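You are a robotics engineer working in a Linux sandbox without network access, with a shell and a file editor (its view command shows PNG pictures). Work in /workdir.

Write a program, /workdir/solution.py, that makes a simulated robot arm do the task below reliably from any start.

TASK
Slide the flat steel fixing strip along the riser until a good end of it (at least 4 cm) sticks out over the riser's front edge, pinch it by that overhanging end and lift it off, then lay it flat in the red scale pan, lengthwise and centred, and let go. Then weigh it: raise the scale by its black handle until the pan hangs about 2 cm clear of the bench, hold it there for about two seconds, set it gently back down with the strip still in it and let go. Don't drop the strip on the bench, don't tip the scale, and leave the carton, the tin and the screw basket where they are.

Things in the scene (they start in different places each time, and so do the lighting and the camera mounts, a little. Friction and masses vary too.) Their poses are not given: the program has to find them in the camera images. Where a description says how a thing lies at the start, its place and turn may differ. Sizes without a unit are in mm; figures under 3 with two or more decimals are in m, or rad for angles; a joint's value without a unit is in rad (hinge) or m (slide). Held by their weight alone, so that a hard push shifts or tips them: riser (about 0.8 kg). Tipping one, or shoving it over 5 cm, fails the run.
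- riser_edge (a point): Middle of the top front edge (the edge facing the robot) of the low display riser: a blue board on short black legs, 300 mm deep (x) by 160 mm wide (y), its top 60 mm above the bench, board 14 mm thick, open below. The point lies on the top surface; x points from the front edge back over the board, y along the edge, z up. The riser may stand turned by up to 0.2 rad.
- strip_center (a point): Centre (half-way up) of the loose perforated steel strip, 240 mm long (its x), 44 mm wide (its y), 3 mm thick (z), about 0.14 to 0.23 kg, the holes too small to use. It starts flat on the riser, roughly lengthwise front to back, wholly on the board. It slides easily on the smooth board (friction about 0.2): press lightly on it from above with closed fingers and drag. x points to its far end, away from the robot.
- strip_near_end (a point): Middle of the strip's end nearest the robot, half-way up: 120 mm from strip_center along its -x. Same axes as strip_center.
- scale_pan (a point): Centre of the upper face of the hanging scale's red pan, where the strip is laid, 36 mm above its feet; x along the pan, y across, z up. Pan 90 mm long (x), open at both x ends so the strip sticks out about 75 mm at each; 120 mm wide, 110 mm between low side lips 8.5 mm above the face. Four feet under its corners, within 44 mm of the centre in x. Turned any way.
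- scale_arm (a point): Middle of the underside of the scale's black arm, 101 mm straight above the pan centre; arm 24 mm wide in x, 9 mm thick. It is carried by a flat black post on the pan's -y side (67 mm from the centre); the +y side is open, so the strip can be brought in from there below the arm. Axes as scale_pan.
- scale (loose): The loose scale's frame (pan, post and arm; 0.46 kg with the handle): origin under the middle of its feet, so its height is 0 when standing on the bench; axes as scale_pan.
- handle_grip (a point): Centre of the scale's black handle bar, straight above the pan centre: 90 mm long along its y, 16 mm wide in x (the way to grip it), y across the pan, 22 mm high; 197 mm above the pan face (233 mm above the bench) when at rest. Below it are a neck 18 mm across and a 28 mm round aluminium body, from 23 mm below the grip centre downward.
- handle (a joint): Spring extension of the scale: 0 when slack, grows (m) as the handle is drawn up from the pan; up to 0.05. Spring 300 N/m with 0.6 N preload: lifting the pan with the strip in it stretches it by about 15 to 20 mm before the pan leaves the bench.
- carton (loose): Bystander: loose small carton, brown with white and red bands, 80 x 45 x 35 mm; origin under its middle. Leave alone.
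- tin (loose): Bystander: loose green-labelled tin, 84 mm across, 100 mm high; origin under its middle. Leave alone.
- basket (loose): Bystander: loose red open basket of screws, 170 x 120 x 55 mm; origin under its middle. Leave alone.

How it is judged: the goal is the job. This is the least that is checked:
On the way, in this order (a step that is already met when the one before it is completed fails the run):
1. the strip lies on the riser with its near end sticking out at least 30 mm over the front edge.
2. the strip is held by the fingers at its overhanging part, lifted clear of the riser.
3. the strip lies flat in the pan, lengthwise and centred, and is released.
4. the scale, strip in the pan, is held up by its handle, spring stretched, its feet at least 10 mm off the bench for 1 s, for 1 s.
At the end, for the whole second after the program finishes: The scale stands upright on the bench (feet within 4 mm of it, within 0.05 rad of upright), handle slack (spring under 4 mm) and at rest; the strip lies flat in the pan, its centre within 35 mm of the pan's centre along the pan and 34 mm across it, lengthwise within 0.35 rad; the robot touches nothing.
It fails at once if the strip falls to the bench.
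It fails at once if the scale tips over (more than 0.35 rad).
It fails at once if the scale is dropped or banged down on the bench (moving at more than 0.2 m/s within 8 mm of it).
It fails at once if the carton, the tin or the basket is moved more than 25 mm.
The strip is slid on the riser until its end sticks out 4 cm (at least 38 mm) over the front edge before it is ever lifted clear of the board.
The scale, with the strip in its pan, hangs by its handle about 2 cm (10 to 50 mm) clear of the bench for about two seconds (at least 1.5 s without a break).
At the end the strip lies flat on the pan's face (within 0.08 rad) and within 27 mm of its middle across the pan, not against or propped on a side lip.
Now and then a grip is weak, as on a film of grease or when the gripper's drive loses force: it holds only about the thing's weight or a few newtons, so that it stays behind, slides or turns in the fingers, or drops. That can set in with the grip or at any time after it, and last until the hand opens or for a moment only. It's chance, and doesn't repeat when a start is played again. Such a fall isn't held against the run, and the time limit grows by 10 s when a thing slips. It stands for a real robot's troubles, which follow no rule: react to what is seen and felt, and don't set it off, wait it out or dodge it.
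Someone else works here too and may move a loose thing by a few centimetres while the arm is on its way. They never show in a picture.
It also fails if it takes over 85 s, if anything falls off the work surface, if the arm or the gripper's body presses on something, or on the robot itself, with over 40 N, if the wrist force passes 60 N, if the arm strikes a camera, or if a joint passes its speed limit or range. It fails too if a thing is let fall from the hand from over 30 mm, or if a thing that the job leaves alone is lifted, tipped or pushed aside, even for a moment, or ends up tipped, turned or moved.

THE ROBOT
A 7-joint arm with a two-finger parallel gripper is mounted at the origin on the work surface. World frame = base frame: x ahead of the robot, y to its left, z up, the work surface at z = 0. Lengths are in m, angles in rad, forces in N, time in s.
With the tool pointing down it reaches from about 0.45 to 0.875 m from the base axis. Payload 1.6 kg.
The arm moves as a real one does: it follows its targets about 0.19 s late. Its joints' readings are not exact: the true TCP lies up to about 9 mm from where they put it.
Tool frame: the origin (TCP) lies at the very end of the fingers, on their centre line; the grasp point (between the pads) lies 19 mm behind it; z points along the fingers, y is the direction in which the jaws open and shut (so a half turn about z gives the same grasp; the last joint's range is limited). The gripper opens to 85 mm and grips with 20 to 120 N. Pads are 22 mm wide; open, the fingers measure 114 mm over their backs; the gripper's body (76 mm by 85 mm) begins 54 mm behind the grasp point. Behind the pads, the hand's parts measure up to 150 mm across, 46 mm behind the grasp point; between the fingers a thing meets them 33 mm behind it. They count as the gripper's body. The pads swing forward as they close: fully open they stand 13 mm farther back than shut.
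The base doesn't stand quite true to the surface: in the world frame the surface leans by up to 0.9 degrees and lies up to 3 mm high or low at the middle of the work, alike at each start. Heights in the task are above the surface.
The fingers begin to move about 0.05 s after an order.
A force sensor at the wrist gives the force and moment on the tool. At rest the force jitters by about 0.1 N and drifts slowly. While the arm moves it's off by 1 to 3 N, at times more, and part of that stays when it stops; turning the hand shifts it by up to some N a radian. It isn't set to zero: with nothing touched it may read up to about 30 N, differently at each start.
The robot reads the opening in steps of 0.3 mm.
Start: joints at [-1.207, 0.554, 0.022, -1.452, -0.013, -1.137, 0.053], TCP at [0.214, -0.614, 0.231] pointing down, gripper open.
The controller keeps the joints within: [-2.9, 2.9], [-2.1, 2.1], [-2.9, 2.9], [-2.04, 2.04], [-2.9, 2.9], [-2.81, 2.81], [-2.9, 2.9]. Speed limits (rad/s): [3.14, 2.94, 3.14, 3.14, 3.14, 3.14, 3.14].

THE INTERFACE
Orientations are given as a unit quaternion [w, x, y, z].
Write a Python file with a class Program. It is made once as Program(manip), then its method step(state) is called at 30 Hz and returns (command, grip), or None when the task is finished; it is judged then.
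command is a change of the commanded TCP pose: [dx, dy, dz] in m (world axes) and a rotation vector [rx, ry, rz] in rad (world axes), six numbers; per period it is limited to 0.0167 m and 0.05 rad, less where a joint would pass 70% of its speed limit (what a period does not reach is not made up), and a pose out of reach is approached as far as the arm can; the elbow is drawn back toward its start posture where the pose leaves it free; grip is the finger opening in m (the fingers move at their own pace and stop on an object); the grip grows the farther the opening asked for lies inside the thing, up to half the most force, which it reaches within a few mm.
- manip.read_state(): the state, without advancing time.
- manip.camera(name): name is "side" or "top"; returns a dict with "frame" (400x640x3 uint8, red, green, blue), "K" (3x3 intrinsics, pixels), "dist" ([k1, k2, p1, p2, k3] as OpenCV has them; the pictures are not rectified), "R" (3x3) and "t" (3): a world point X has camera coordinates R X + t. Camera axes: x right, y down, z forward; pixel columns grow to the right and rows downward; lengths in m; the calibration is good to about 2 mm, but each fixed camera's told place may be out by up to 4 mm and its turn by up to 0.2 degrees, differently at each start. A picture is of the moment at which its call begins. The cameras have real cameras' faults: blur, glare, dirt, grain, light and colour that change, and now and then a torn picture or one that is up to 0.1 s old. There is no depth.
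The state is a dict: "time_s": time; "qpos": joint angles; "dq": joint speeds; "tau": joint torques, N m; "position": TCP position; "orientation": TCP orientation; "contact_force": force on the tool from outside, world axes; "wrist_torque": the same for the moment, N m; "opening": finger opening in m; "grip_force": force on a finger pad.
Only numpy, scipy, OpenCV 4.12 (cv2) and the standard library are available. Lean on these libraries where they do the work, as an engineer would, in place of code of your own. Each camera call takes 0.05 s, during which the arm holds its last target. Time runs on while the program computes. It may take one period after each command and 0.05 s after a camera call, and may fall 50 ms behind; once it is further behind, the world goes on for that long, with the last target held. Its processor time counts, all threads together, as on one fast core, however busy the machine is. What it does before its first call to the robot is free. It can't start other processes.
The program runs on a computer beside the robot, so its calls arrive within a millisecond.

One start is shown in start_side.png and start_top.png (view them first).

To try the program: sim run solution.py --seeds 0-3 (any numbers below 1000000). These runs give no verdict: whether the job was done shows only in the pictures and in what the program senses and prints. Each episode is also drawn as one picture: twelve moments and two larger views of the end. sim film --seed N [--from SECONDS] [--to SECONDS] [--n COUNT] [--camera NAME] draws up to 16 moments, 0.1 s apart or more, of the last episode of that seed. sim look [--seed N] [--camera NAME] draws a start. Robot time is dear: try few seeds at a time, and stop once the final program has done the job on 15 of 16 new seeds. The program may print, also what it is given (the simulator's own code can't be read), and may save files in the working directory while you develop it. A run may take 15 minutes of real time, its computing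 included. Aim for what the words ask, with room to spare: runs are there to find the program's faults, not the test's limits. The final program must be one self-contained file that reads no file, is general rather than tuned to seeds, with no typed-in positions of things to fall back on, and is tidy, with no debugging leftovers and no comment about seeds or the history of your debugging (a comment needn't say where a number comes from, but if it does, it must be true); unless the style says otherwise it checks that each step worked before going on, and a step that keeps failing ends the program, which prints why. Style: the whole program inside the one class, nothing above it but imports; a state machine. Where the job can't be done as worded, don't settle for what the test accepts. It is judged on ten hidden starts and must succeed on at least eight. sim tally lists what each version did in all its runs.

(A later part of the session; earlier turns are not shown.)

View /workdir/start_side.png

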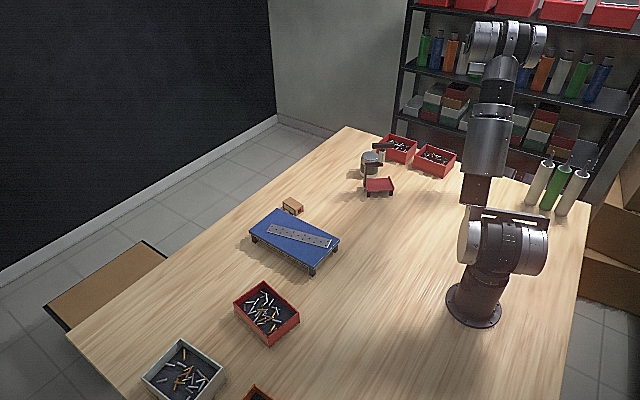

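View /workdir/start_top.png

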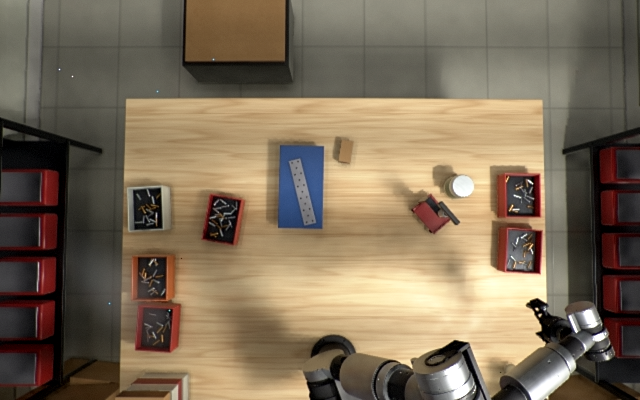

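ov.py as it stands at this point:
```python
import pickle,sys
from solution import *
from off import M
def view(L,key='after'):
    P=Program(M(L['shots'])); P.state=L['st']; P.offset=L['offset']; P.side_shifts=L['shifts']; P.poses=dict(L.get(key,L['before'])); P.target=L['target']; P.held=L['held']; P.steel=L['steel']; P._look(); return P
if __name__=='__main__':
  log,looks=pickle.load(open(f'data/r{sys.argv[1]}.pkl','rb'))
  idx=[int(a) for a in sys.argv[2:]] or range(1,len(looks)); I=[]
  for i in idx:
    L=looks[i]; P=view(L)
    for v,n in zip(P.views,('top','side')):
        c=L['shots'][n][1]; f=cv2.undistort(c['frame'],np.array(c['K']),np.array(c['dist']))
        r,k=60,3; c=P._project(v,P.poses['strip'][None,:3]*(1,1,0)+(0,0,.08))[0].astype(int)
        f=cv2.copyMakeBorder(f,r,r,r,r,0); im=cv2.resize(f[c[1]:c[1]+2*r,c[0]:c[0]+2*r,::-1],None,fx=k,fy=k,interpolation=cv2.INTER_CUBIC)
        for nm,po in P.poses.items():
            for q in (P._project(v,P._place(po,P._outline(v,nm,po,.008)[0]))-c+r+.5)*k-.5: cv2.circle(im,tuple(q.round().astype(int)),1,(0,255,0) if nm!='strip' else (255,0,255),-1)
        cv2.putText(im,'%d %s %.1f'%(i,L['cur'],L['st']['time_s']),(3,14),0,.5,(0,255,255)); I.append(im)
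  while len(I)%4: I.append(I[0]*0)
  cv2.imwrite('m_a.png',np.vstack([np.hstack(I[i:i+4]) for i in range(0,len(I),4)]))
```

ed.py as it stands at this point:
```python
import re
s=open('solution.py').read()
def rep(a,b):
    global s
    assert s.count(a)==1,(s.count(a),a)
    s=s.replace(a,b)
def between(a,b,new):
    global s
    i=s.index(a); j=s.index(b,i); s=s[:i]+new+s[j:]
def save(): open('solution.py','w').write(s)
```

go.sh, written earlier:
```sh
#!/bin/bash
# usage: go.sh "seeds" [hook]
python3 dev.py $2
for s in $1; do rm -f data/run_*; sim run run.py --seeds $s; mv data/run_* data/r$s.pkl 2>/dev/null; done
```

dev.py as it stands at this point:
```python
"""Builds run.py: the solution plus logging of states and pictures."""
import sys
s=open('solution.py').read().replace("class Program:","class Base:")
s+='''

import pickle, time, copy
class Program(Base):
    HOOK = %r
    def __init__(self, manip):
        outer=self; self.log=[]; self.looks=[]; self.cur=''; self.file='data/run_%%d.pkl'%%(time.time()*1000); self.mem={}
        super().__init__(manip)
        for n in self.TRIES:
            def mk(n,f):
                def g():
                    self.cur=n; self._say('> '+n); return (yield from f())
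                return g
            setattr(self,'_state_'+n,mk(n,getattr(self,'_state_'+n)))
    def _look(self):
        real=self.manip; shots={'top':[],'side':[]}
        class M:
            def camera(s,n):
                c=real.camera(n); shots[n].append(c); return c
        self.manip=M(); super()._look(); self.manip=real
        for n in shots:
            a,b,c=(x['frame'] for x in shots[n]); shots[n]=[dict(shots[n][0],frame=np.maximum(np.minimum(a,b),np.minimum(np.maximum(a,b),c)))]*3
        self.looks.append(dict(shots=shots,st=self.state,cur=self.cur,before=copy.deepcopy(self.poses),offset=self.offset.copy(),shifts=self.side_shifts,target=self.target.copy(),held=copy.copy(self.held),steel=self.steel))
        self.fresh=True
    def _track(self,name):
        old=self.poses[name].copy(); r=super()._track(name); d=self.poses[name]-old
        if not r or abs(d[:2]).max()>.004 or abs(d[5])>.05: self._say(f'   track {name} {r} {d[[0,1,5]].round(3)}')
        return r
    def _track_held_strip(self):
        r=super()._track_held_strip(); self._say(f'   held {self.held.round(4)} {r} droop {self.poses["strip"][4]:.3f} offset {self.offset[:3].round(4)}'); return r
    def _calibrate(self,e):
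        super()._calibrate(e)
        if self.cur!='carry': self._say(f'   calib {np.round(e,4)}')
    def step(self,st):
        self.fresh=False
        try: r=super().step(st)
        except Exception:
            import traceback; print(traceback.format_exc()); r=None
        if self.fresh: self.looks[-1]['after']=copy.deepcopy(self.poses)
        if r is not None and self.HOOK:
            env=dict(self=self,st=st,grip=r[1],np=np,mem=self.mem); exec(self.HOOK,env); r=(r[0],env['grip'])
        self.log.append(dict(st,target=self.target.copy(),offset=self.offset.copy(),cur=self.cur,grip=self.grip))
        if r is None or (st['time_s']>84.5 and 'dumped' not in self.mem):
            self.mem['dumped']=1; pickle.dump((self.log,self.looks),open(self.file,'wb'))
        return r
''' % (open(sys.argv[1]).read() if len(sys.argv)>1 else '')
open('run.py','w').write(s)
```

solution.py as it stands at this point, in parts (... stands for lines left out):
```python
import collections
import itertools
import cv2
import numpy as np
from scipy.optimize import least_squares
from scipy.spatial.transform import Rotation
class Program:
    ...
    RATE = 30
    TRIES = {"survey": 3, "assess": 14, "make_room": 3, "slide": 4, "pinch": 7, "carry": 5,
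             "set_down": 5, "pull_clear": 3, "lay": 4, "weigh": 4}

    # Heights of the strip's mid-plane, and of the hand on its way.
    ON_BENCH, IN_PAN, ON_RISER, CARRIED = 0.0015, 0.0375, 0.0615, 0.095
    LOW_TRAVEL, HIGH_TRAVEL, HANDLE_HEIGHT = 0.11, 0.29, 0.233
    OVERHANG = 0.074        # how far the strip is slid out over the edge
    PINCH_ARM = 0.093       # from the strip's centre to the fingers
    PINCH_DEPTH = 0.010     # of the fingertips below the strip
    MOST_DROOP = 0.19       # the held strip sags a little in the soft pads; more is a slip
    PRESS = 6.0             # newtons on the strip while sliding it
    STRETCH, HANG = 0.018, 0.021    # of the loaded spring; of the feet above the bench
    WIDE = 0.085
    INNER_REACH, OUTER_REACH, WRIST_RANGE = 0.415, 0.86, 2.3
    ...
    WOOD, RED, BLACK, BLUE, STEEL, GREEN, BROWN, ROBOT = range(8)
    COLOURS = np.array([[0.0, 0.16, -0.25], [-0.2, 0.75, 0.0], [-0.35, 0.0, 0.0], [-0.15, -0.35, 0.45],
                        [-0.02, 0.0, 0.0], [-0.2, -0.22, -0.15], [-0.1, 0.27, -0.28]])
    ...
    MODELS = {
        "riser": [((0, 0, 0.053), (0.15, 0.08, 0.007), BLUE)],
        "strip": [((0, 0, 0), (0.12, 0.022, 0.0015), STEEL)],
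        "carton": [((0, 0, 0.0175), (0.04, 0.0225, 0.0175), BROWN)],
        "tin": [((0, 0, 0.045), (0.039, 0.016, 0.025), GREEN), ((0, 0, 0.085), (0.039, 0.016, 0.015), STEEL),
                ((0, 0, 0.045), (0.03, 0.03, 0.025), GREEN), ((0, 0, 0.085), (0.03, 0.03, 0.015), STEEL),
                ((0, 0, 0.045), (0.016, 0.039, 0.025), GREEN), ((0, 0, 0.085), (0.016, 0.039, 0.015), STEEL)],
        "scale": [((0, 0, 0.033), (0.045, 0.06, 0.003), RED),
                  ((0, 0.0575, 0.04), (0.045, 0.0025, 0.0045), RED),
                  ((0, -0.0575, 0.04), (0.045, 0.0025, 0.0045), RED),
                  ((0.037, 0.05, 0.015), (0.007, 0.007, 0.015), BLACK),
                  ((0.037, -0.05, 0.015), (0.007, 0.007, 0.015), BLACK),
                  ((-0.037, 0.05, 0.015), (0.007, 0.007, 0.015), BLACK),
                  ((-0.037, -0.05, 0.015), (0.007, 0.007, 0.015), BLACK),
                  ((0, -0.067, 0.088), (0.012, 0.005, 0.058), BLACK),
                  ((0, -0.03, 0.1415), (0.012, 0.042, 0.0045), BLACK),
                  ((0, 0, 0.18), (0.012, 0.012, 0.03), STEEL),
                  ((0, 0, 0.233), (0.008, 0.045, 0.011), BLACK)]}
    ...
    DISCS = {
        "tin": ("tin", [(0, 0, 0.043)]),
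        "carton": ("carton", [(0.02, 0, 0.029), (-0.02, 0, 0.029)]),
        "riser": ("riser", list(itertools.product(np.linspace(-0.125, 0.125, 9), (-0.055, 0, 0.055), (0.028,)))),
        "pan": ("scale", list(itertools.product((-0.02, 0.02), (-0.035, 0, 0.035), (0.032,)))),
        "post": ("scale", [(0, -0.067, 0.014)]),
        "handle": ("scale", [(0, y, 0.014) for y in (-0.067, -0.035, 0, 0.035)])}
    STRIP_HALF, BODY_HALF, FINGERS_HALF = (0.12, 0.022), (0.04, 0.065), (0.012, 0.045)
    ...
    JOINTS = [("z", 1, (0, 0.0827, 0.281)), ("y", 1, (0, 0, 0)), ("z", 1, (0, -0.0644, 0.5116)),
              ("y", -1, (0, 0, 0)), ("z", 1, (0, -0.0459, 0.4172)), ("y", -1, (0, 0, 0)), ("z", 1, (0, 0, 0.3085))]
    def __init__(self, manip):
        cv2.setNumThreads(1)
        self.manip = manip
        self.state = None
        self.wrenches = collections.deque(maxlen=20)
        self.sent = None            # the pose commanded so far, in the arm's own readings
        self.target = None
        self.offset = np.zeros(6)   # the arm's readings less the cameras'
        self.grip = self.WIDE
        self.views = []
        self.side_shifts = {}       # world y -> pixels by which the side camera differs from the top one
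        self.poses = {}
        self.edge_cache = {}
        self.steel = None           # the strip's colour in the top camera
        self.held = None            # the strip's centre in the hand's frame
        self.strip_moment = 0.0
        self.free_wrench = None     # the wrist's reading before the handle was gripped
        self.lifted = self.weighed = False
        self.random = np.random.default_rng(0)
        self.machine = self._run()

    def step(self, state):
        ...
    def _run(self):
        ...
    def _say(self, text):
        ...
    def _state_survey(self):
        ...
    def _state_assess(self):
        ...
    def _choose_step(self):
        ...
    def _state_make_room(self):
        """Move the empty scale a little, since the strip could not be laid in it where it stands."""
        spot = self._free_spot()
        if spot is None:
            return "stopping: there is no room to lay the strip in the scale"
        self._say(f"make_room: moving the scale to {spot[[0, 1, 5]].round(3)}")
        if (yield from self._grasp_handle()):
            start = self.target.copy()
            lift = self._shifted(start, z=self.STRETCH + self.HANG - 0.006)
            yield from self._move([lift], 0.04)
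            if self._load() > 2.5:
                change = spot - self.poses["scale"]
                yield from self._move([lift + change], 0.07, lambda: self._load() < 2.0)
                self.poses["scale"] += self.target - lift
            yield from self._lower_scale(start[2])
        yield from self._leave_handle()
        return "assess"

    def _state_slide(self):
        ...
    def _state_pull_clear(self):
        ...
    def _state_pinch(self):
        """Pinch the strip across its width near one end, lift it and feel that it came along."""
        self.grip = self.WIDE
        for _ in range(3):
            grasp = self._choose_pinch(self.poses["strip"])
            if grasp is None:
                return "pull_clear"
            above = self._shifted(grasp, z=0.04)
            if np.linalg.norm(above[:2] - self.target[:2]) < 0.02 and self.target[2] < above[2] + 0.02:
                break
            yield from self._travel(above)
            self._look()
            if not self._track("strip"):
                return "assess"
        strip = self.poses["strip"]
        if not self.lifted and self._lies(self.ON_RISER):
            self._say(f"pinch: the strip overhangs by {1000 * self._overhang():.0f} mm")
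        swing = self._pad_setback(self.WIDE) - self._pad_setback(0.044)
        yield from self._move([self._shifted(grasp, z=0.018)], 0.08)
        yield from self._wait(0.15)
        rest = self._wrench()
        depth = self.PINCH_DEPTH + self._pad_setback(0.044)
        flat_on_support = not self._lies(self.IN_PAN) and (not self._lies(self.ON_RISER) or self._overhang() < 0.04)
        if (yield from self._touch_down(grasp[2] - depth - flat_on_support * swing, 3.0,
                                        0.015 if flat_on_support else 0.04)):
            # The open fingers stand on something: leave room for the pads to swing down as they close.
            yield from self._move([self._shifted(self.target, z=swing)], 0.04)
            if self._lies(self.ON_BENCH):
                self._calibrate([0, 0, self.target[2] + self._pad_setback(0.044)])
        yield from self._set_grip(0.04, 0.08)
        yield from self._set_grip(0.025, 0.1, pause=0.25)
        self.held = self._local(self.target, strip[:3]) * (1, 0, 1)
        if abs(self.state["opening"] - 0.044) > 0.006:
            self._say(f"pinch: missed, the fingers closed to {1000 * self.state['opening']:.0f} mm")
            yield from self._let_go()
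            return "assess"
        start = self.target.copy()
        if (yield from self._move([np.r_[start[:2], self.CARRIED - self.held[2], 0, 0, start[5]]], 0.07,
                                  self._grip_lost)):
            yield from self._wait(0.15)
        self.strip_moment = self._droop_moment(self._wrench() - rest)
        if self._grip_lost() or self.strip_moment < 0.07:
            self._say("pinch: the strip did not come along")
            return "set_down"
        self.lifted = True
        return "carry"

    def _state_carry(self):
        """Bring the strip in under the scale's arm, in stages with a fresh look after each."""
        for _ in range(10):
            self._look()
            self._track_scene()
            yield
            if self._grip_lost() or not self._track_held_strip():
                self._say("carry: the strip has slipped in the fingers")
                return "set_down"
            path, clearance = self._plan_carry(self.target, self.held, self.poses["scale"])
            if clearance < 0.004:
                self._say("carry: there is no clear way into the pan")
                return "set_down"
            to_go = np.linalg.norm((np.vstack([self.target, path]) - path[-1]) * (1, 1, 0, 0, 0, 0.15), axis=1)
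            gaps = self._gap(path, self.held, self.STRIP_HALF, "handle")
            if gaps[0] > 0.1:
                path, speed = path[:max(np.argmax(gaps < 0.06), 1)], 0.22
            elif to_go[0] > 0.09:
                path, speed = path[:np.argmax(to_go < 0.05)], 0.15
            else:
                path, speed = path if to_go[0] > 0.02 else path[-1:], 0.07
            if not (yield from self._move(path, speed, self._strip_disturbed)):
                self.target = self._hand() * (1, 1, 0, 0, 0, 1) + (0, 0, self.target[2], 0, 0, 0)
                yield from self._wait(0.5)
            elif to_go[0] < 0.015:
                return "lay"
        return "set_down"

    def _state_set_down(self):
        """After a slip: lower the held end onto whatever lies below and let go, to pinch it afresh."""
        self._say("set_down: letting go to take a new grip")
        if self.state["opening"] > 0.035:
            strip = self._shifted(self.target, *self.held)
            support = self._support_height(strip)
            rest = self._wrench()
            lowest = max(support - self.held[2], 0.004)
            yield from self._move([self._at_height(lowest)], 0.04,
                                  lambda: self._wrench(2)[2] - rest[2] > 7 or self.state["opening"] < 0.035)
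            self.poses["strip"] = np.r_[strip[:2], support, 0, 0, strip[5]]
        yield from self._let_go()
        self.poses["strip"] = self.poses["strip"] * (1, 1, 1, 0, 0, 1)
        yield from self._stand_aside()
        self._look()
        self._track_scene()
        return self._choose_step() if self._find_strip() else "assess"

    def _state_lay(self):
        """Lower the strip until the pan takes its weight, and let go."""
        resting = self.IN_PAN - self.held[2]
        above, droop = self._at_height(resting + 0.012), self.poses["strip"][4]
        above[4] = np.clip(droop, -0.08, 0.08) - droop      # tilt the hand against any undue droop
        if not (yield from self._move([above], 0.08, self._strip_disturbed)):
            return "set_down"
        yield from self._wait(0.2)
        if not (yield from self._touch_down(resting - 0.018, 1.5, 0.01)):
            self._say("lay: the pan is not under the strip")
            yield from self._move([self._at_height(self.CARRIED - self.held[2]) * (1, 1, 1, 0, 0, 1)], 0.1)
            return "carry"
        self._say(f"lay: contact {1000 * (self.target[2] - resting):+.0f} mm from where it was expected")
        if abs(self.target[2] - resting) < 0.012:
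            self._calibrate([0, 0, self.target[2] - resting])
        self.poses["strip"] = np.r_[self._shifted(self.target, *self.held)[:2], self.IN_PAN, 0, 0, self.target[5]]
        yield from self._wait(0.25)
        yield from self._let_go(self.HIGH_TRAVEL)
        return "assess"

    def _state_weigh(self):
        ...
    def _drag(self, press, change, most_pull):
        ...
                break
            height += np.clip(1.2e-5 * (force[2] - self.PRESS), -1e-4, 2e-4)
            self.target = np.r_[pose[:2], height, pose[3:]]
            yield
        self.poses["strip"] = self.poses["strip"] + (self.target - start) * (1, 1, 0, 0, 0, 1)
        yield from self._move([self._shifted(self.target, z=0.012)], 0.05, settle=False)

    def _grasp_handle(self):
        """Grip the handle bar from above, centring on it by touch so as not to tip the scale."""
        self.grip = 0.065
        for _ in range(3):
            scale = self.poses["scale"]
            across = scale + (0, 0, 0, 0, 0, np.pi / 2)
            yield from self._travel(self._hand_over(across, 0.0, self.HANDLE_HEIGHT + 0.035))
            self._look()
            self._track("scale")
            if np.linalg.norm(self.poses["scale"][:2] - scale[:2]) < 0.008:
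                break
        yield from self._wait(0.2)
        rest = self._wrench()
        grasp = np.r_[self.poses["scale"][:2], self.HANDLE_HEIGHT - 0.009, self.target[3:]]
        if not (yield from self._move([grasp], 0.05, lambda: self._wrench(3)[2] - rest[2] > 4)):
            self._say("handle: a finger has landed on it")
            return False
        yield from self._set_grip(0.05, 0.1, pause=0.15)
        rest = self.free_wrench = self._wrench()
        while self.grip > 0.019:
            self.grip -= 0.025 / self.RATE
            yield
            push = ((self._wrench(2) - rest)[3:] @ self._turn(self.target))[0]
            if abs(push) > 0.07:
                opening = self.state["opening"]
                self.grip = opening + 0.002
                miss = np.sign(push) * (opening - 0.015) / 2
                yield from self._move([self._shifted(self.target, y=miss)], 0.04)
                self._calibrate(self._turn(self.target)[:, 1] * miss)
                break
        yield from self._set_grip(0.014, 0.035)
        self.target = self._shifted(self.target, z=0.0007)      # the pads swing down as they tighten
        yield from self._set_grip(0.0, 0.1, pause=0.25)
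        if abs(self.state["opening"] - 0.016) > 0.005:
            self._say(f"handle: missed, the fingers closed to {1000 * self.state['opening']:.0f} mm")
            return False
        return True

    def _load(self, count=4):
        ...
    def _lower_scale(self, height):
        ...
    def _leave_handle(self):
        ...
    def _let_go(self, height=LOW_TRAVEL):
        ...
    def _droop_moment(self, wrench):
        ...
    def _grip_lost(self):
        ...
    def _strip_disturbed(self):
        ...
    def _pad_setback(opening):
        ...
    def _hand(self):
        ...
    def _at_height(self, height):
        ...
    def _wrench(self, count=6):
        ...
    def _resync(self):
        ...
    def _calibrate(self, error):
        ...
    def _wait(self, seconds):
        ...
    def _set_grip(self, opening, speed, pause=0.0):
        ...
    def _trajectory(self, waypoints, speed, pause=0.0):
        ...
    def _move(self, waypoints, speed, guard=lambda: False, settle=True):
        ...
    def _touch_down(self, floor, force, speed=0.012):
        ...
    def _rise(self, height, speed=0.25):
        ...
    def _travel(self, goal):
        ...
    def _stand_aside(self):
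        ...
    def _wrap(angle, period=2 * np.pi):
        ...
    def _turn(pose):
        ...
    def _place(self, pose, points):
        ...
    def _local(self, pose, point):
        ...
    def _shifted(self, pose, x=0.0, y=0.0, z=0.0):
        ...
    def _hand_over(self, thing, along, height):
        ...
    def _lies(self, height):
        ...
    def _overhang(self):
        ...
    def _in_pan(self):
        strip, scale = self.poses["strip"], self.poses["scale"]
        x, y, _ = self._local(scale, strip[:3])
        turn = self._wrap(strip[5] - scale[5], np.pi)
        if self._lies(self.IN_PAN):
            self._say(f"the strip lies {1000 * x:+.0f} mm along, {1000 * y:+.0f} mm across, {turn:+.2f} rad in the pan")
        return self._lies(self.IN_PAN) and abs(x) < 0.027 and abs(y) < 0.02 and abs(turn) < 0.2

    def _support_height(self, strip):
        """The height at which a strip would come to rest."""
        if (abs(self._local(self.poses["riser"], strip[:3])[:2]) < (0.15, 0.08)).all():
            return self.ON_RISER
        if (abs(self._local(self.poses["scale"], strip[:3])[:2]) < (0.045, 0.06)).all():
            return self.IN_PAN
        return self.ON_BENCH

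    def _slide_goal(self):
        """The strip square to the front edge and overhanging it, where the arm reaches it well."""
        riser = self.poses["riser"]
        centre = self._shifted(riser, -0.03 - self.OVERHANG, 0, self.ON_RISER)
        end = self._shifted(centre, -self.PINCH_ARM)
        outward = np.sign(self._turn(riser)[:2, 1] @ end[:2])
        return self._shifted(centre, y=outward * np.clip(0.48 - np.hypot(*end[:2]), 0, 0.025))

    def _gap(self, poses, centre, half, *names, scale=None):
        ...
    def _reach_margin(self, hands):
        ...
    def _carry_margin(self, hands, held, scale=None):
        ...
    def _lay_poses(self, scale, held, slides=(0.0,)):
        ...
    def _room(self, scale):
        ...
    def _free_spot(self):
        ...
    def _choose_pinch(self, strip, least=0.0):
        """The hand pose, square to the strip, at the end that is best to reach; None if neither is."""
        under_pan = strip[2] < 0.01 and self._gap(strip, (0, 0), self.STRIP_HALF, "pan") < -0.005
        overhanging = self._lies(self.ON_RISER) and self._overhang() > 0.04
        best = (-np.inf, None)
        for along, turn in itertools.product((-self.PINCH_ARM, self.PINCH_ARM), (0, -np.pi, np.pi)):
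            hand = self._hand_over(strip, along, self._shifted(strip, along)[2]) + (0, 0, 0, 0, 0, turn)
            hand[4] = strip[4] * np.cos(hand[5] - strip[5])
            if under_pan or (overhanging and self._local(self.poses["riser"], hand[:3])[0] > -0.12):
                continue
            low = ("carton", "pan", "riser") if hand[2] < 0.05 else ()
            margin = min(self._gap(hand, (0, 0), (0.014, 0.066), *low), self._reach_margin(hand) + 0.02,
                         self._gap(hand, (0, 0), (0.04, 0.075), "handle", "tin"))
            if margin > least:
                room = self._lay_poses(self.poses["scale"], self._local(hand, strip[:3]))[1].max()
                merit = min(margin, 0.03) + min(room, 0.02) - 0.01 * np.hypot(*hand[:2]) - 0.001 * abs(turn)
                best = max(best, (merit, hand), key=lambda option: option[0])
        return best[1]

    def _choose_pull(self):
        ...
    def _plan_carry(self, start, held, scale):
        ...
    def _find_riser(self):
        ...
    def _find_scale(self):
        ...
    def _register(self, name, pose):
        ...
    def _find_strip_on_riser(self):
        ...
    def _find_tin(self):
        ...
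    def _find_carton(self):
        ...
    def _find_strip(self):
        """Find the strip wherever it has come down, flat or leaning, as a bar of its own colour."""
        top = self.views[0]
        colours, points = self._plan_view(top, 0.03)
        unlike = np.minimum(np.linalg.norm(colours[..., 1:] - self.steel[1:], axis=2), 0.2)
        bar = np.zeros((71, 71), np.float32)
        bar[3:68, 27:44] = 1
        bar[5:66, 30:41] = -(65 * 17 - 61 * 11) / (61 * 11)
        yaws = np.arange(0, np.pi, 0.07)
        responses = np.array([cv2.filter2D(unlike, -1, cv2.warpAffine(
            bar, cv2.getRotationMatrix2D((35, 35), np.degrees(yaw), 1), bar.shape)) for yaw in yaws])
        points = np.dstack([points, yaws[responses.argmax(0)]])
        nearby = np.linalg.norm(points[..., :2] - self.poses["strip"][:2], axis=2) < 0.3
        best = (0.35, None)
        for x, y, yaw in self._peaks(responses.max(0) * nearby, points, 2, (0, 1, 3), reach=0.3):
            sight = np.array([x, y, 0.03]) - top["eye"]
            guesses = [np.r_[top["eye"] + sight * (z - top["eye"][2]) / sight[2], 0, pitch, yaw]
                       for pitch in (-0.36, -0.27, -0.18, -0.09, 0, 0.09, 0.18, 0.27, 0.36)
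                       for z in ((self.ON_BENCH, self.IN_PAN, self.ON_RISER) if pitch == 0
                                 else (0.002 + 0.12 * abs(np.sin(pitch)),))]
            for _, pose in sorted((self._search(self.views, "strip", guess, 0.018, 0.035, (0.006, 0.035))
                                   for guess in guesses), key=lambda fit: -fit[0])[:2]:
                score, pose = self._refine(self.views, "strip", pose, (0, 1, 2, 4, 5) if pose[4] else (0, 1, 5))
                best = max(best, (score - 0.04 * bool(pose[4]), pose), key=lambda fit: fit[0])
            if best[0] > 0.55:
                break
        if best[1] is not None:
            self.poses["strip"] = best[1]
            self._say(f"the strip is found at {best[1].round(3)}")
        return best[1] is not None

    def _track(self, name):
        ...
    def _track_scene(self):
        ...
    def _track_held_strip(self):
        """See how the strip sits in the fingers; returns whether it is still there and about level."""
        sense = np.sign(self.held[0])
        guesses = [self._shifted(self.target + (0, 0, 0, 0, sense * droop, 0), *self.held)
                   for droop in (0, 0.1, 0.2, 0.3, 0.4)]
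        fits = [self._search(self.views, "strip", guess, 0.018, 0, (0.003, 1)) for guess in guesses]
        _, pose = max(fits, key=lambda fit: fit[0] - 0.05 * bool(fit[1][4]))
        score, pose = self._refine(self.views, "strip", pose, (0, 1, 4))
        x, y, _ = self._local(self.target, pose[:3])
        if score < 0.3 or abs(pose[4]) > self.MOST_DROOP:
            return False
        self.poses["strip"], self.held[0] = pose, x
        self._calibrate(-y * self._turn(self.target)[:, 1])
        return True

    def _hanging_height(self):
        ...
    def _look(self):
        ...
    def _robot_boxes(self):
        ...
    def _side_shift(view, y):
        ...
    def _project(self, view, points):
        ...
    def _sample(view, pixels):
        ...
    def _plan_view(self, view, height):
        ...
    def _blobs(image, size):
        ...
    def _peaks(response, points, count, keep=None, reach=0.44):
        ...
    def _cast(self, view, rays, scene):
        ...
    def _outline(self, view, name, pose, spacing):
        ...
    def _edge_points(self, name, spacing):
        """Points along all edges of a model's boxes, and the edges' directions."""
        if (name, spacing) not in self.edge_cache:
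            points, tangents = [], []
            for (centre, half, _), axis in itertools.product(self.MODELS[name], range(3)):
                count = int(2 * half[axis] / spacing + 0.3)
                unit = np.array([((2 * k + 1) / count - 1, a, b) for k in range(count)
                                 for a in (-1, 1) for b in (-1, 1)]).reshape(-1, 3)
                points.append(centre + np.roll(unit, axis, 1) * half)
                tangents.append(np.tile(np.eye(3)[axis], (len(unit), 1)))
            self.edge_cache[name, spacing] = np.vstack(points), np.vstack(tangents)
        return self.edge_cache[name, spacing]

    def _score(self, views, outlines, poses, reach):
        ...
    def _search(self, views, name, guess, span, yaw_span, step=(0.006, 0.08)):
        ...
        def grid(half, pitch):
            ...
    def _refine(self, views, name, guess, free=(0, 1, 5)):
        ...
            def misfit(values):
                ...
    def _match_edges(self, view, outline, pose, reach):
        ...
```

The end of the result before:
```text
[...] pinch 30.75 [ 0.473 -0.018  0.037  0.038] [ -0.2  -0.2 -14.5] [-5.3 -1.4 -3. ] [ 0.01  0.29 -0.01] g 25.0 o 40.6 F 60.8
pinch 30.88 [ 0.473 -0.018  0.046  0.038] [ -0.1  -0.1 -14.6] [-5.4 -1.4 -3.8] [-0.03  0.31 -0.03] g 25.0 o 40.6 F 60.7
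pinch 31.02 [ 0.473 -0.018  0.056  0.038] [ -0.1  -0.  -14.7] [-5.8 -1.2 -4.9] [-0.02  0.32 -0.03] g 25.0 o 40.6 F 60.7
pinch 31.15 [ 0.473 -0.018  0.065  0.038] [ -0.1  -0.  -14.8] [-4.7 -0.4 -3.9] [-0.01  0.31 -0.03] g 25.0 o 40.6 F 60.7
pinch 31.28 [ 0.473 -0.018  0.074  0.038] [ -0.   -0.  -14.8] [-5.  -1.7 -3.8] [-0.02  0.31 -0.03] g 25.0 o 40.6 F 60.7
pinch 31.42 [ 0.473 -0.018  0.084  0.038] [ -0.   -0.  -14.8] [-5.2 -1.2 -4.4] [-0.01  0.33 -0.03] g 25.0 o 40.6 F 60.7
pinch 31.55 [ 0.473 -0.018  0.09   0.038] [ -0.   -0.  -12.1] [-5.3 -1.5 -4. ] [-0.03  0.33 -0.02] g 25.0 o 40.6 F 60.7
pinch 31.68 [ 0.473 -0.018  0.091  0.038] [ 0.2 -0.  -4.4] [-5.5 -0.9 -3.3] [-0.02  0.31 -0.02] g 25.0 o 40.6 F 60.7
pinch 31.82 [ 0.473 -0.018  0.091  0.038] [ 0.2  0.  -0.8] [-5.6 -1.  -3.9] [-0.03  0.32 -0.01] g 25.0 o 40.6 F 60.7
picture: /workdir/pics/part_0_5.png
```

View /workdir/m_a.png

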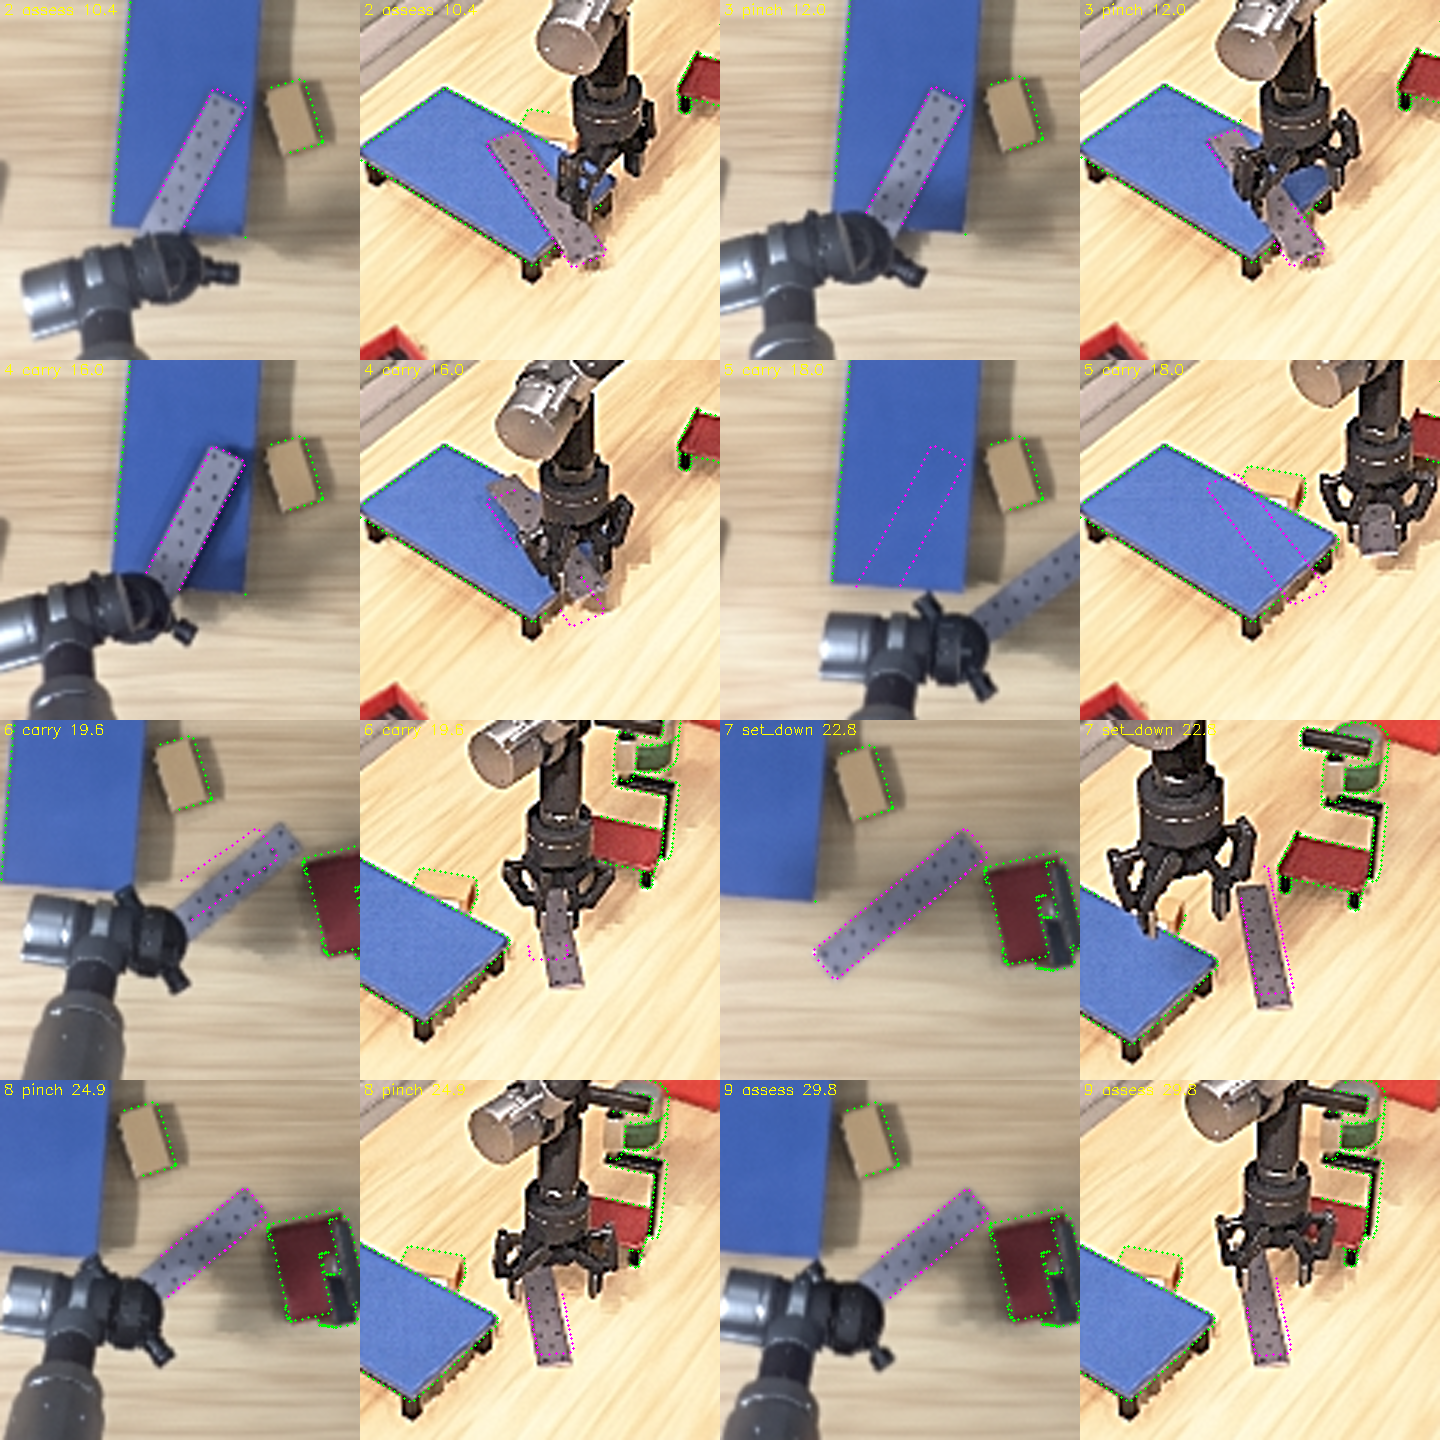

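```bash
cd /workdir; cat > fs.py <<'E'
import pickle,sys,time
from ov import *
log,looks=pickle.load(open(f'data/r{sys.argv[1]}.pkl','rb'))
for L in looks:
    if L['cur']!='set_down': continue
    P=view(L,'before'); P._track_scene()
    o=P._search; r=P._refine
    def s(*a,**k):
        x=o(*a,**k); print('S',a[2].round(3),round(x[0],2),x[1].round(3)); return x
    def rf(*a,**k):
        x=r(*a,**k); print('R',round(x[0],2),x[1].round(3),[round(P._score([v],[P._outline(v,'strip',x[1],.008)],x[1][None],1.3)[0],2) for v in P.views]); return x
    P._search=s;P._refine=rf; t=time.process_time(); P._find_strip(); print(time.process_time()-t)
E
python3 fs.py 5
```

```text
S [ 0.528 -0.065  0.044  0.    -0.36   2.24 ] 0.72 [ 0.528 -0.065  0.044  0.    -0.36   2.205]
S [ 0.528 -0.066  0.034  0.    -0.27   2.24 ] 0.73 [ 0.528 -0.066  0.034  0.    -0.27   2.24 ]
S [ 0.528 -0.066  0.023  0.    -0.18   2.24 ] 0.74 [ 0.528 -0.066  0.023  0.    -0.18   2.275]
S [ 0.528 -0.067  0.013  0.    -0.09   2.24 ] 0.73 [ 0.522 -0.067  0.013  0.    -0.09   2.24 ]
S [ 0.529 -0.068  0.002  0.     0.     2.24 ] 0.75 [ 0.529 -0.068  0.002  0.     0.     2.24 ]
S [ 0.528 -0.066  0.038  0.     0.     2.24 ] 0.75 [ 0.528 -0.066  0.038  0.     0.     2.275]
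S [ 0.527 -0.064  0.061  0.     0.     2.24 ] 0.69 [ 0.527 -0.064  0.061  0.     0.     2.24 ]
S [ 0.528 -0.067  0.013  0.     0.09   2.24 ] 0.74 [ 0.528 -0.067  0.013  0.     0.09   2.24 ]
S [ 0.528 -0.066  0.023  0.     0.18   2.24 ] 0.71 [ 0.522 -0.066  0.023  0.     0.18   2.275]
S [ 0.528 -0.066  0.034  0.     0.27   2.24 ] 0.67 [ 0.528 -0.072  0.034  0.     0.27   2.275]
S [ 0.528 -0.065  0.044  0.     0.36   2.24 ] 0.66 [ 0.528 -0.065  0.044  0.     0.36   2.24 ]
R 0.72 [ 0.529 -0.07   0.002  0.     0.     2.237] [np.float64(0.84), np.float64(0.48)]
R 0.73 [ 0.531 -0.07   0.038  0.     0.     2.237] [np.float64(0.82), np.float64(0.53)]
 22.8 s  the strip is found at [ 0.531 -0.07   0.038  0.     0.     2.237]
0.3885370639999999
```

```bash
cd /workdir; python3 - <<'E'
from ed import *
rep("""                count = int(2 * half[axis] / spacing + 0.3)
""","""                count = int(2 * half[axis] / spacing + 0.3)
                if name == "strip" and axis == 1:
                    count *= 3      # only the short ends tell where it is lengthwise
""")
between("            guesses = [np.r_[top[\"eye\"]","            for _, pose in sorted(","""            guesses = [np.r_[top["eye"] + sight * (z - top["eye"][2]) / sight[2], 0, pitch, yaw]
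                       for z, pitch in self._ways_to_rest(np.array([x, y, 0, 0, 0, yaw]))]
""")
rep("""    def _slide_goal(self):""",'''    def _ways_to_rest(self, strip):
        """The (height, pitch) pairs at which a strip seen from above could be lying or leaning."""
        ways = [(self._support_height(strip), 0.0), (self.ON_BENCH, 0.0)]
        for side in (-1, 1):
            if self._gap(strip, (0.06 * side, 0), (0.06, 0.022), "riser", "pan", "carton") < 0:
                ways += [(0.002 + 0.12 * np.sin(pitch), -side * pitch) for pitch in np.arange(0.15, 0.5, 0.06)]
        return sorted(set(ways))

    def _slide_goal(self):''')
rep("""        if (abs(self._local(self.poses["scale"], strip[:3])[:2]) < (0.045, 0.06)).all():
            return self.IN_PAN
        return self.ON_BENCH""","""        # The carton stands as high as the pan.
        return self.IN_PAN if self._gap(strip, (0, 0), (0, 0), "pan", "carton") < 0 else self.ON_BENCH""")
rep("""        centre = self._shifted(riser, -0.03 - self.OVERHANG, 0, self.ON_RISER)""",
"""        skew = min(abs(self._wrap(self.poses["strip"][5] - riser[5], np.pi)), 0.4)      # it may not straighten
        centre = self._shifted(riser, -0.03 - self.OVERHANG - 0.035 * skew, 0, self.ON_RISER)""")
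rep("OVERHANG = 0.074 ","OVERHANG = 0.072 ")
between("        swing = self._pad_setback(self.WIDE)","        start = self.target.copy()\n        if (yield from self._move([np.r_[start",'''        rest = yield from self._close_on_strip(grasp)
        self.held, self.droops = self._local(self.target, strip[:3]) * (1, 0, 1), [0.05]
        if abs(self.state["opening"] - 0.043) > 0.006:
            self._say(f"pinch: missed, the fingers closed to {1000 * self.state['opening']:.0f} mm")
            return "set_down"
''')
rep('''    def _grasp_handle(self):''','''    def _close_on_strip(self, grasp):
        """Bring the fingers down on either side of the strip and close them; returns the free wrench."""
        closed_back, open_back = self._pad_setback(0.044), self._pad_setback(self.WIDE)
        free_below = self._lies(self.IN_PAN) or (self._lies(self.ON_RISER) and self._overhang() > 0.04)
        if free_below:
            yield from self._move([self._shifted(grasp, z=0.012)], 0.08)
            rest = self._wrench()
            touched = yield from self._touch_down(grasp[2] - self.PINCH_DEPTH - closed_back, 3.0, 0.035)
        else:
            yield from self._move([self._shifted(grasp, z=0.012 - open_back)], 0.06)
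            yield from self._wait(0.15)
            rest = self._wrench()
            touched = yield from self._touch_down(grasp[2] - open_back - 0.014, 2.0, 0.009)
        if touched:     # the open fingers stand on something: leave room for the pads to swing down
            if self._lies(self.ON_BENCH):
                self._calibrate([0, 0, self.target[2] + open_back])
            yield from self._move([self._at_height(self.target[2] + open_back - closed_back + 0.0007)], 0.04)
        elif not free_below:
            yield from self._move([self._at_height(grasp[2] - self.PINCH_DEPTH - closed_back)], 0.04)
        while self.grip > 0.044:
            if self._wrench(1)[2] - rest[2] > 6 and self.target[2] < grasp[2] + 0.005:
                self.target = self._at_height(self.target[2] + 0.0002)
            else:
                self.grip -= (0.08 if free_below or self.grip > 0.06 else 0.03) / self.RATE
            yield
        yield from self._set_grip(0.025, 0.1, pause=0.25)
        return rest

    def _grasp_handle(self):''')
rep("        self.strip_moment = 0.0\n","        self.droops = []            # its slope in the fingers, at each look\n        self.strip_moment = 0.0     # of its weight about the fingers\n")
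rep("""        for _ in range(10):
            self._look()
            self._track_scene()
            yield
            if self._grip_lost() or not self._track_held_strip():
""","""        felt = False
        for _ in range(10):
            self._look()
            self._track_scene()
            yield
            if self._grip_lost() or self._strip_turned(felt or self._strip_disturbed()):
""")
rep("""            if not (yield from self._move(path, speed, self._strip_disturbed)):
""","""            felt = not (yield from self._move(path, speed, self._strip_disturbed))
            if felt:
""")
rep("""    def _track_held_strip(self):
        \"\"\"See how the strip sits in the fingers; returns whether it is still there and about level.\"\"\"""",
"""    def _strip_turned(self, felt):
        \"\"\"See how the strip sits in the fingers; returns whether it has slipped, given what was felt.\"\"\"""")
rep("""        if score < 0.3 or abs(pose[4]) > self.MOST_DROOP:
            return False
        self.poses["strip"], self.held[0] = pose, x
        self._calibrate(-y * self._turn(self.target)[:, 1])
        return True
""","""        if score < 0.35 or abs(pose[4]) > self.MOST_DROOP:
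            return felt or (score > 0.55 and abs(pose[4]) > 1.4 * self.MOST_DROOP)
        self.poses["strip"], self.held[0] = pose, x
        self.droops.append(sense * pose[4])
        self._calibrate(-y * self._turn(self.target)[:, 1])
        return False
""")
rep("""        above, droop = self._at_height(resting + 0.012), self.poses["strip"][4]
        above[4] = np.clip(droop, -0.08, 0.08) - droop      # tilt""","""        above = self._at_height(resting + 0.012)
        above[4] = -np.sign(self.held[0]) * max(np.median(self.droops[-3:]) - 0.08, 0)      # tilt""")
rep("""            lowest = max(support - self.held[2], 0.004)
            yield from self._move([self._at_height(lowest)], 0.04,
""","""            tops = [top for name, top in (("riser", 0.06), ("pan", 0.045), ("carton", 0.035), ("tin", 0.1))
                    if self._gap(self.target, (0, 0), self.FINGERS_HALF, name) < 0]
            lowest = min(max(support - self.held[2], max(tops, default=0) + 0.005), self.target[2])
            yield from self._move([self._at_height(lowest)], 0.035,
""")
rep("""        yield from self._let_go()
        self.poses["strip"] = self.poses["strip"] * (1, 1, 1, 0, 0, 1)
""","""        yield from self._let_go()
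""")
rep("""            self.poses["strip"] = np.r_[strip[:2], support, 0, 0, strip[5]]
""","")
rep("""        if self.state["opening"] > 0.035:
            strip = self._shifted(self.target, *self.held)
            support = self._support_height(strip)
""","""        strip = self._shifted(self.target, *self.held)
        support = self._support_height(strip)
        self.poses["strip"] = np.r_[strip[:2], support, 0, 0, strip[5]]
        if self.state["opening"] > 0.035:
""")
rep("merit = min(margin, 0.03) + min(room, 0.02) - 0.01 * np.hypot(*hand[:2]) - 0.001 * abs(turn)","merit = (min(margin, 0.02) + 2 * min(room, 0.02) - 0.01 * np.hypot(*hand[:2]) - 0.001 * abs(turn)\n                         - 0.2 * hand[2])")
rep("if not (yield from self._move([grasp], 0.05, lambda","if not (yield from self._move([grasp], 0.04, lambda")
rep("""        if self._lies(self.IN_PAN):
            self._say(f"the strip lies""","""        if self._lies(self.IN_PAN) and np.hypot(x, y) < 0.08:
            self._say(f"the strip lies""")
save()
d=open('dev.py').read()
d=d.replace("def _track_held_strip(self):","def _strip_turned(self,f):").replace("super()._track_held_strip()","super()._strip_turned(f)").replace("{r} droop {self.poses[\"strip\"][4]:.3f}","felt {f} turned {r} droop {self.droops[-1]:.3f}")
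open('dev.py','w').write(d)
E
python3 fs.py 5
cat > h_drop2.py <<'E'
if self.cur=='carry' and 't' not in mem and st['position'][1]<0.055: mem['t']=st['time_s']; print('HOOK drop')
if 't' in mem and st['time_s']<mem['t']+0.25: grip=0.06
E
cat > h_turn.py <<'E'
if self.cur=='carry' and 't' not in mem and st['position'][1]<0.1: mem['t']=st['time_s']; print('HOOK weak')
if 't' in mem and st['time_s']<mem['t']+0.5: grip=0.0437
E
./go.sh "4 5" h_drop2.py; ./go.sh 6 h_turn.py
```

```text
S [ 0.529 -0.068  0.002  0.     0.     2.24 ] 0.74 [ 0.529 -0.068  0.002  0.     0.     2.24 ]
R 0.72 [ 0.529 -0.07   0.002  0.     0.     2.239] [np.float64(0.84), np.float64(0.46)]
 22.8 s  the strip is found at [ 0.529 -0.07   0.002  0.     0.     2.239]
0.28949383399999995
seed 4: ran (72.3 s, 3.17 s of it while the program computed)
  peaks (forces smoothed over 0.04 s; joint_speed as a share of its limit): {'wrist_N': 26.79, 'joint_speed': 0.48}
  printed:
      0.0 s  > survey
      0.8 s  > slide
      6.9 s     calib [ 0.      0.     -0.0022]
     10.9 s  > assess
     10.9 s     track strip True [ 0.005 -0.    -0.262]
     11.5 s  > pinch
     12.3 s  pinch: the strip overhangs by 69 mm
     16.2 s  > carry
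     16.6 s     held [0.0919 0.     0.013 ] felt False turned False droop 0.038 offset [-0.     -0.     -0.0022]
    HOOK drop
     18.8 s  carry: the strip has slipped in the fingers
     18.8 s  > set_down
     18.8 s  set_down: letting go to take a new grip
     21.8 s  the strip is found at [ 5.650e-01 -1.200e-02  1.000e-03  0.000e+00  0.000e+00  2.998e+00]
     21.8 s  > pinch
     21.8 s  > pull_clear
     27.0 s     calib [ 0.     0.    -0.001]
     30.0 s  > assess
     30.0 s     track strip True [ 0.035 -0.004 -0.012]
     30.5 s  > pinch
     30.5 s  > pull_clear
     34.6 s     calib [ 0.      0.     -0.0001]
     37.3 s  > assess
     37.3 s     track strip True [ 0.015 -0.002 -0.001]
     37.8 s  > pinch
     43.3 s     calib [0.     0.     0.0005]
     47.0 s  > carry
     47.4 s     held [ 0.0898 -0.      0.0033] felt False turned False droop 0.104 offset [ 0.0001  0.0007 -0.0028]
     50.0 s     held [ 0.083  -0.      0.0033] felt False turned False droop 0.085 offset [ 0.0018 -0.0018 -0.0028]
     50.9 s     track scale True [ 0.004 -0.005  0.008]
     51.4 s     held [ 0.0835 -0.      0.0033] felt False turned False droop 0.093 offset [ 0.0028 -0.0031 -0.0028]
     51.9 s  > lay
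     54.5 s  lay: contact -1 mm from where it was expected
     54.5 s     calib [ 0.      0.     -0.0009]
     57.0 s  > assess
     57.6 s  the strip lies +2 mm along, -3 mm across, +0.03 rad in the pan
     57.6 s  > weigh
     63.1 s     calib [0.0067 0.0053 0.    ]
     67.3 s  weigh: 6.5 N, feet 21 mm up
     70.4 s  > assess
     71.0 s  the strip lies +5 mm along, -3 mm across, +0.03 rad in the pan
     71.0 s  done: the strip is weighed and lies in the pan
seed 4 drawn, picture: /workdir/pics/film_29_4.png
1 run
seed 5: ran (63.76 s, 2.62 s of it while the program computed)
  peaks (forces smoothed over 0.04 s; joint_speed as a share of its limit): {'wrist_N': 22.55, 'joint_speed': 0.41}
  printed:
      0.0 s  > survey
      0.8 s  > slide
      6.6 s     calib [ 0.      0.     -0.0025]
     10.5 s  > assess
     10.5 s     track strip True [ 0.01  -0.002 -0.364]
     11.0 s  > pinch
     11.9 s  pinch: the strip overhangs by 64 mm
     15.8 s  > carry
     16.2 s     held [0.0866 0.     0.013 ] felt False turned False droop 0.047 offset [ 0.0007  0.0013 -0.0025]
     18.0 s     held [0.0866 0.     0.013 ] felt True turned False droop 0.055 offset [ 0.0007  0.0014 -0.0025]
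     19.3 s     held [0.0863 0.     0.013 ] felt True turned False droop 0.076 offset [ 0.0004  0.0011 -0.0025]
     20.9 s     held [0.0842 0.     0.013 ] felt True turned False droop 0.072 offset [-0.0004  0.0005 -0.0025]
    HOOK drop
     22.2 s  carry: the strip has slipped in the fingers
     22.2 s  > set_down
     22.2 s  set_down: letting go to take a new grip
     25.0 s  the strip is found at [ 5.100e-01 -7.000e-03  2.000e-03  0.000e+00  0.000e+00  2.154e+00]
     25.0 s  > pinch
     35.9 s     calib [ 0.  0. -0.]
     39.6 s  > carry
     40.0 s     held [0.0903 0.     0.0033] felt False turned False droop 0.095 offset [-0.0016 -0.0003 -0.0026]
     42.2 s     held [0.0885 0.     0.0033] felt False turned False droop 0.085 offset [-0.0018 -0.0004 -0.0026]
     43.5 s     held [0.0889 0.     0.0033] felt False turned False droop 0.068 offset [-0.0024 -0.0005 -0.0026]
     43.8 s  > lay
     46.3 s  lay: contact +0 mm from where it was expected
     46.3 s     calib [0.     0.     0.0002]
     48.8 s  > assess
     48.8 s     track strip True [ 0.002 -0.004  0.   ]
     49.3 s  the strip lies +3 mm along, +3 mm across, +0.02 rad in the pan
     49.3 s  > weigh
     54.9 s     calib [-0.0009  0.0042  0.    ]
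     58.8 s  weigh: 7.2 N, feet 22 mm up
     62.0 s  > assess
     62.0 s     track strip True [ 0.002 -0.004  0.074]
     62.5 s  the strip lies +6 mm along, +5 mm across, +0.11 rad in the pan
     62.5 s  done: the strip is weighed and lies in the pan
seed 5 drawn, picture: /workdir/pics/film_30_5.png
1 run
seed 6: ran (55.77 s, 2.27 s of it while the program computed)
  peaks (forces smoothed over 0.04 s; joint_speed as a share of its limit): {'wrist_N': 15.94, 'joint_speed': 0.35}
  printed:
      0.0 s  > survey
      0.9 s  > slide
      6.7 s     calib [ 0.      0.     -0.0015]
     10.8 s  > assess
     10.8 s     track tin True [ 0.004 -0.001  0.   ]
     10.8 s     track strip True [ 0.003  0.001 -0.078]
     11.3 s  > pinch
     11.3 s  pinch: the strip overhangs by 70 mm
     14.8 s  > carry
     15.2 s     held [0.0904 0.     0.013 ] felt False turned False droop 0.043 offset [ 0.0005  0.0036 -0.0015]
    HOOK weak
     17.3 s     held [0.0904 0.     0.013 ] felt True turned True droop 0.043 offset [ 0.0005  0.0036 -0.0015]
     17.3 s  carry: the strip has slipped in the fingers
     17.3 s  > set_down
     17.3 s  set_down: letting go to take a new grip
     20.6 s  the strip is found at [5.140e-01 3.100e-02 2.000e-03 0.000e+00 0.000e+00 2.487e+00]
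     20.6 s  > pinch
     27.0 s     calib [ 0.      0.     -0.0019]
     30.7 s  > carry
     31.1 s     held [-0.1049 -0.      0.0033] felt False turned False droop 0.032 offset [-0.0022  0.0002 -0.0034]
     33.2 s     held [-0.1003 -0.      0.0033] felt False turned False droop 0.064 offset [-0.0021  0.0017 -0.0034]
     34.6 s     held [-0.1018 -0.      0.0033] felt False turned False droop 0.028 offset [-0.0019 -0.0022 -0.0034]
     35.1 s  > lay
     37.7 s  lay: contact -1 mm from where it was expected
     37.7 s     calib [ 0.      0.     -0.0008]
     40.2 s  > assess
     40.2 s     track strip True [ 0.003 -0.011 -0.011]
     40.7 s  the strip lies +2 mm along, -10 mm across, -0.01 rad in the pan
     40.7 s  > weigh
     46.3 s     calib [0.0035 0.0001 0.    ]
     50.1 s  weigh: 7.2 N, feet 22 mm up
     54.0 s  > assess
     54.5 s  the strip lies +1 mm along, -10 mm across, -0.01 rad in the pan
     54.5 s  done: the strip is weighed and lies in the pan
seed 6 drawn, picture: /workdir/pics/film_31_6.png
1 run
```

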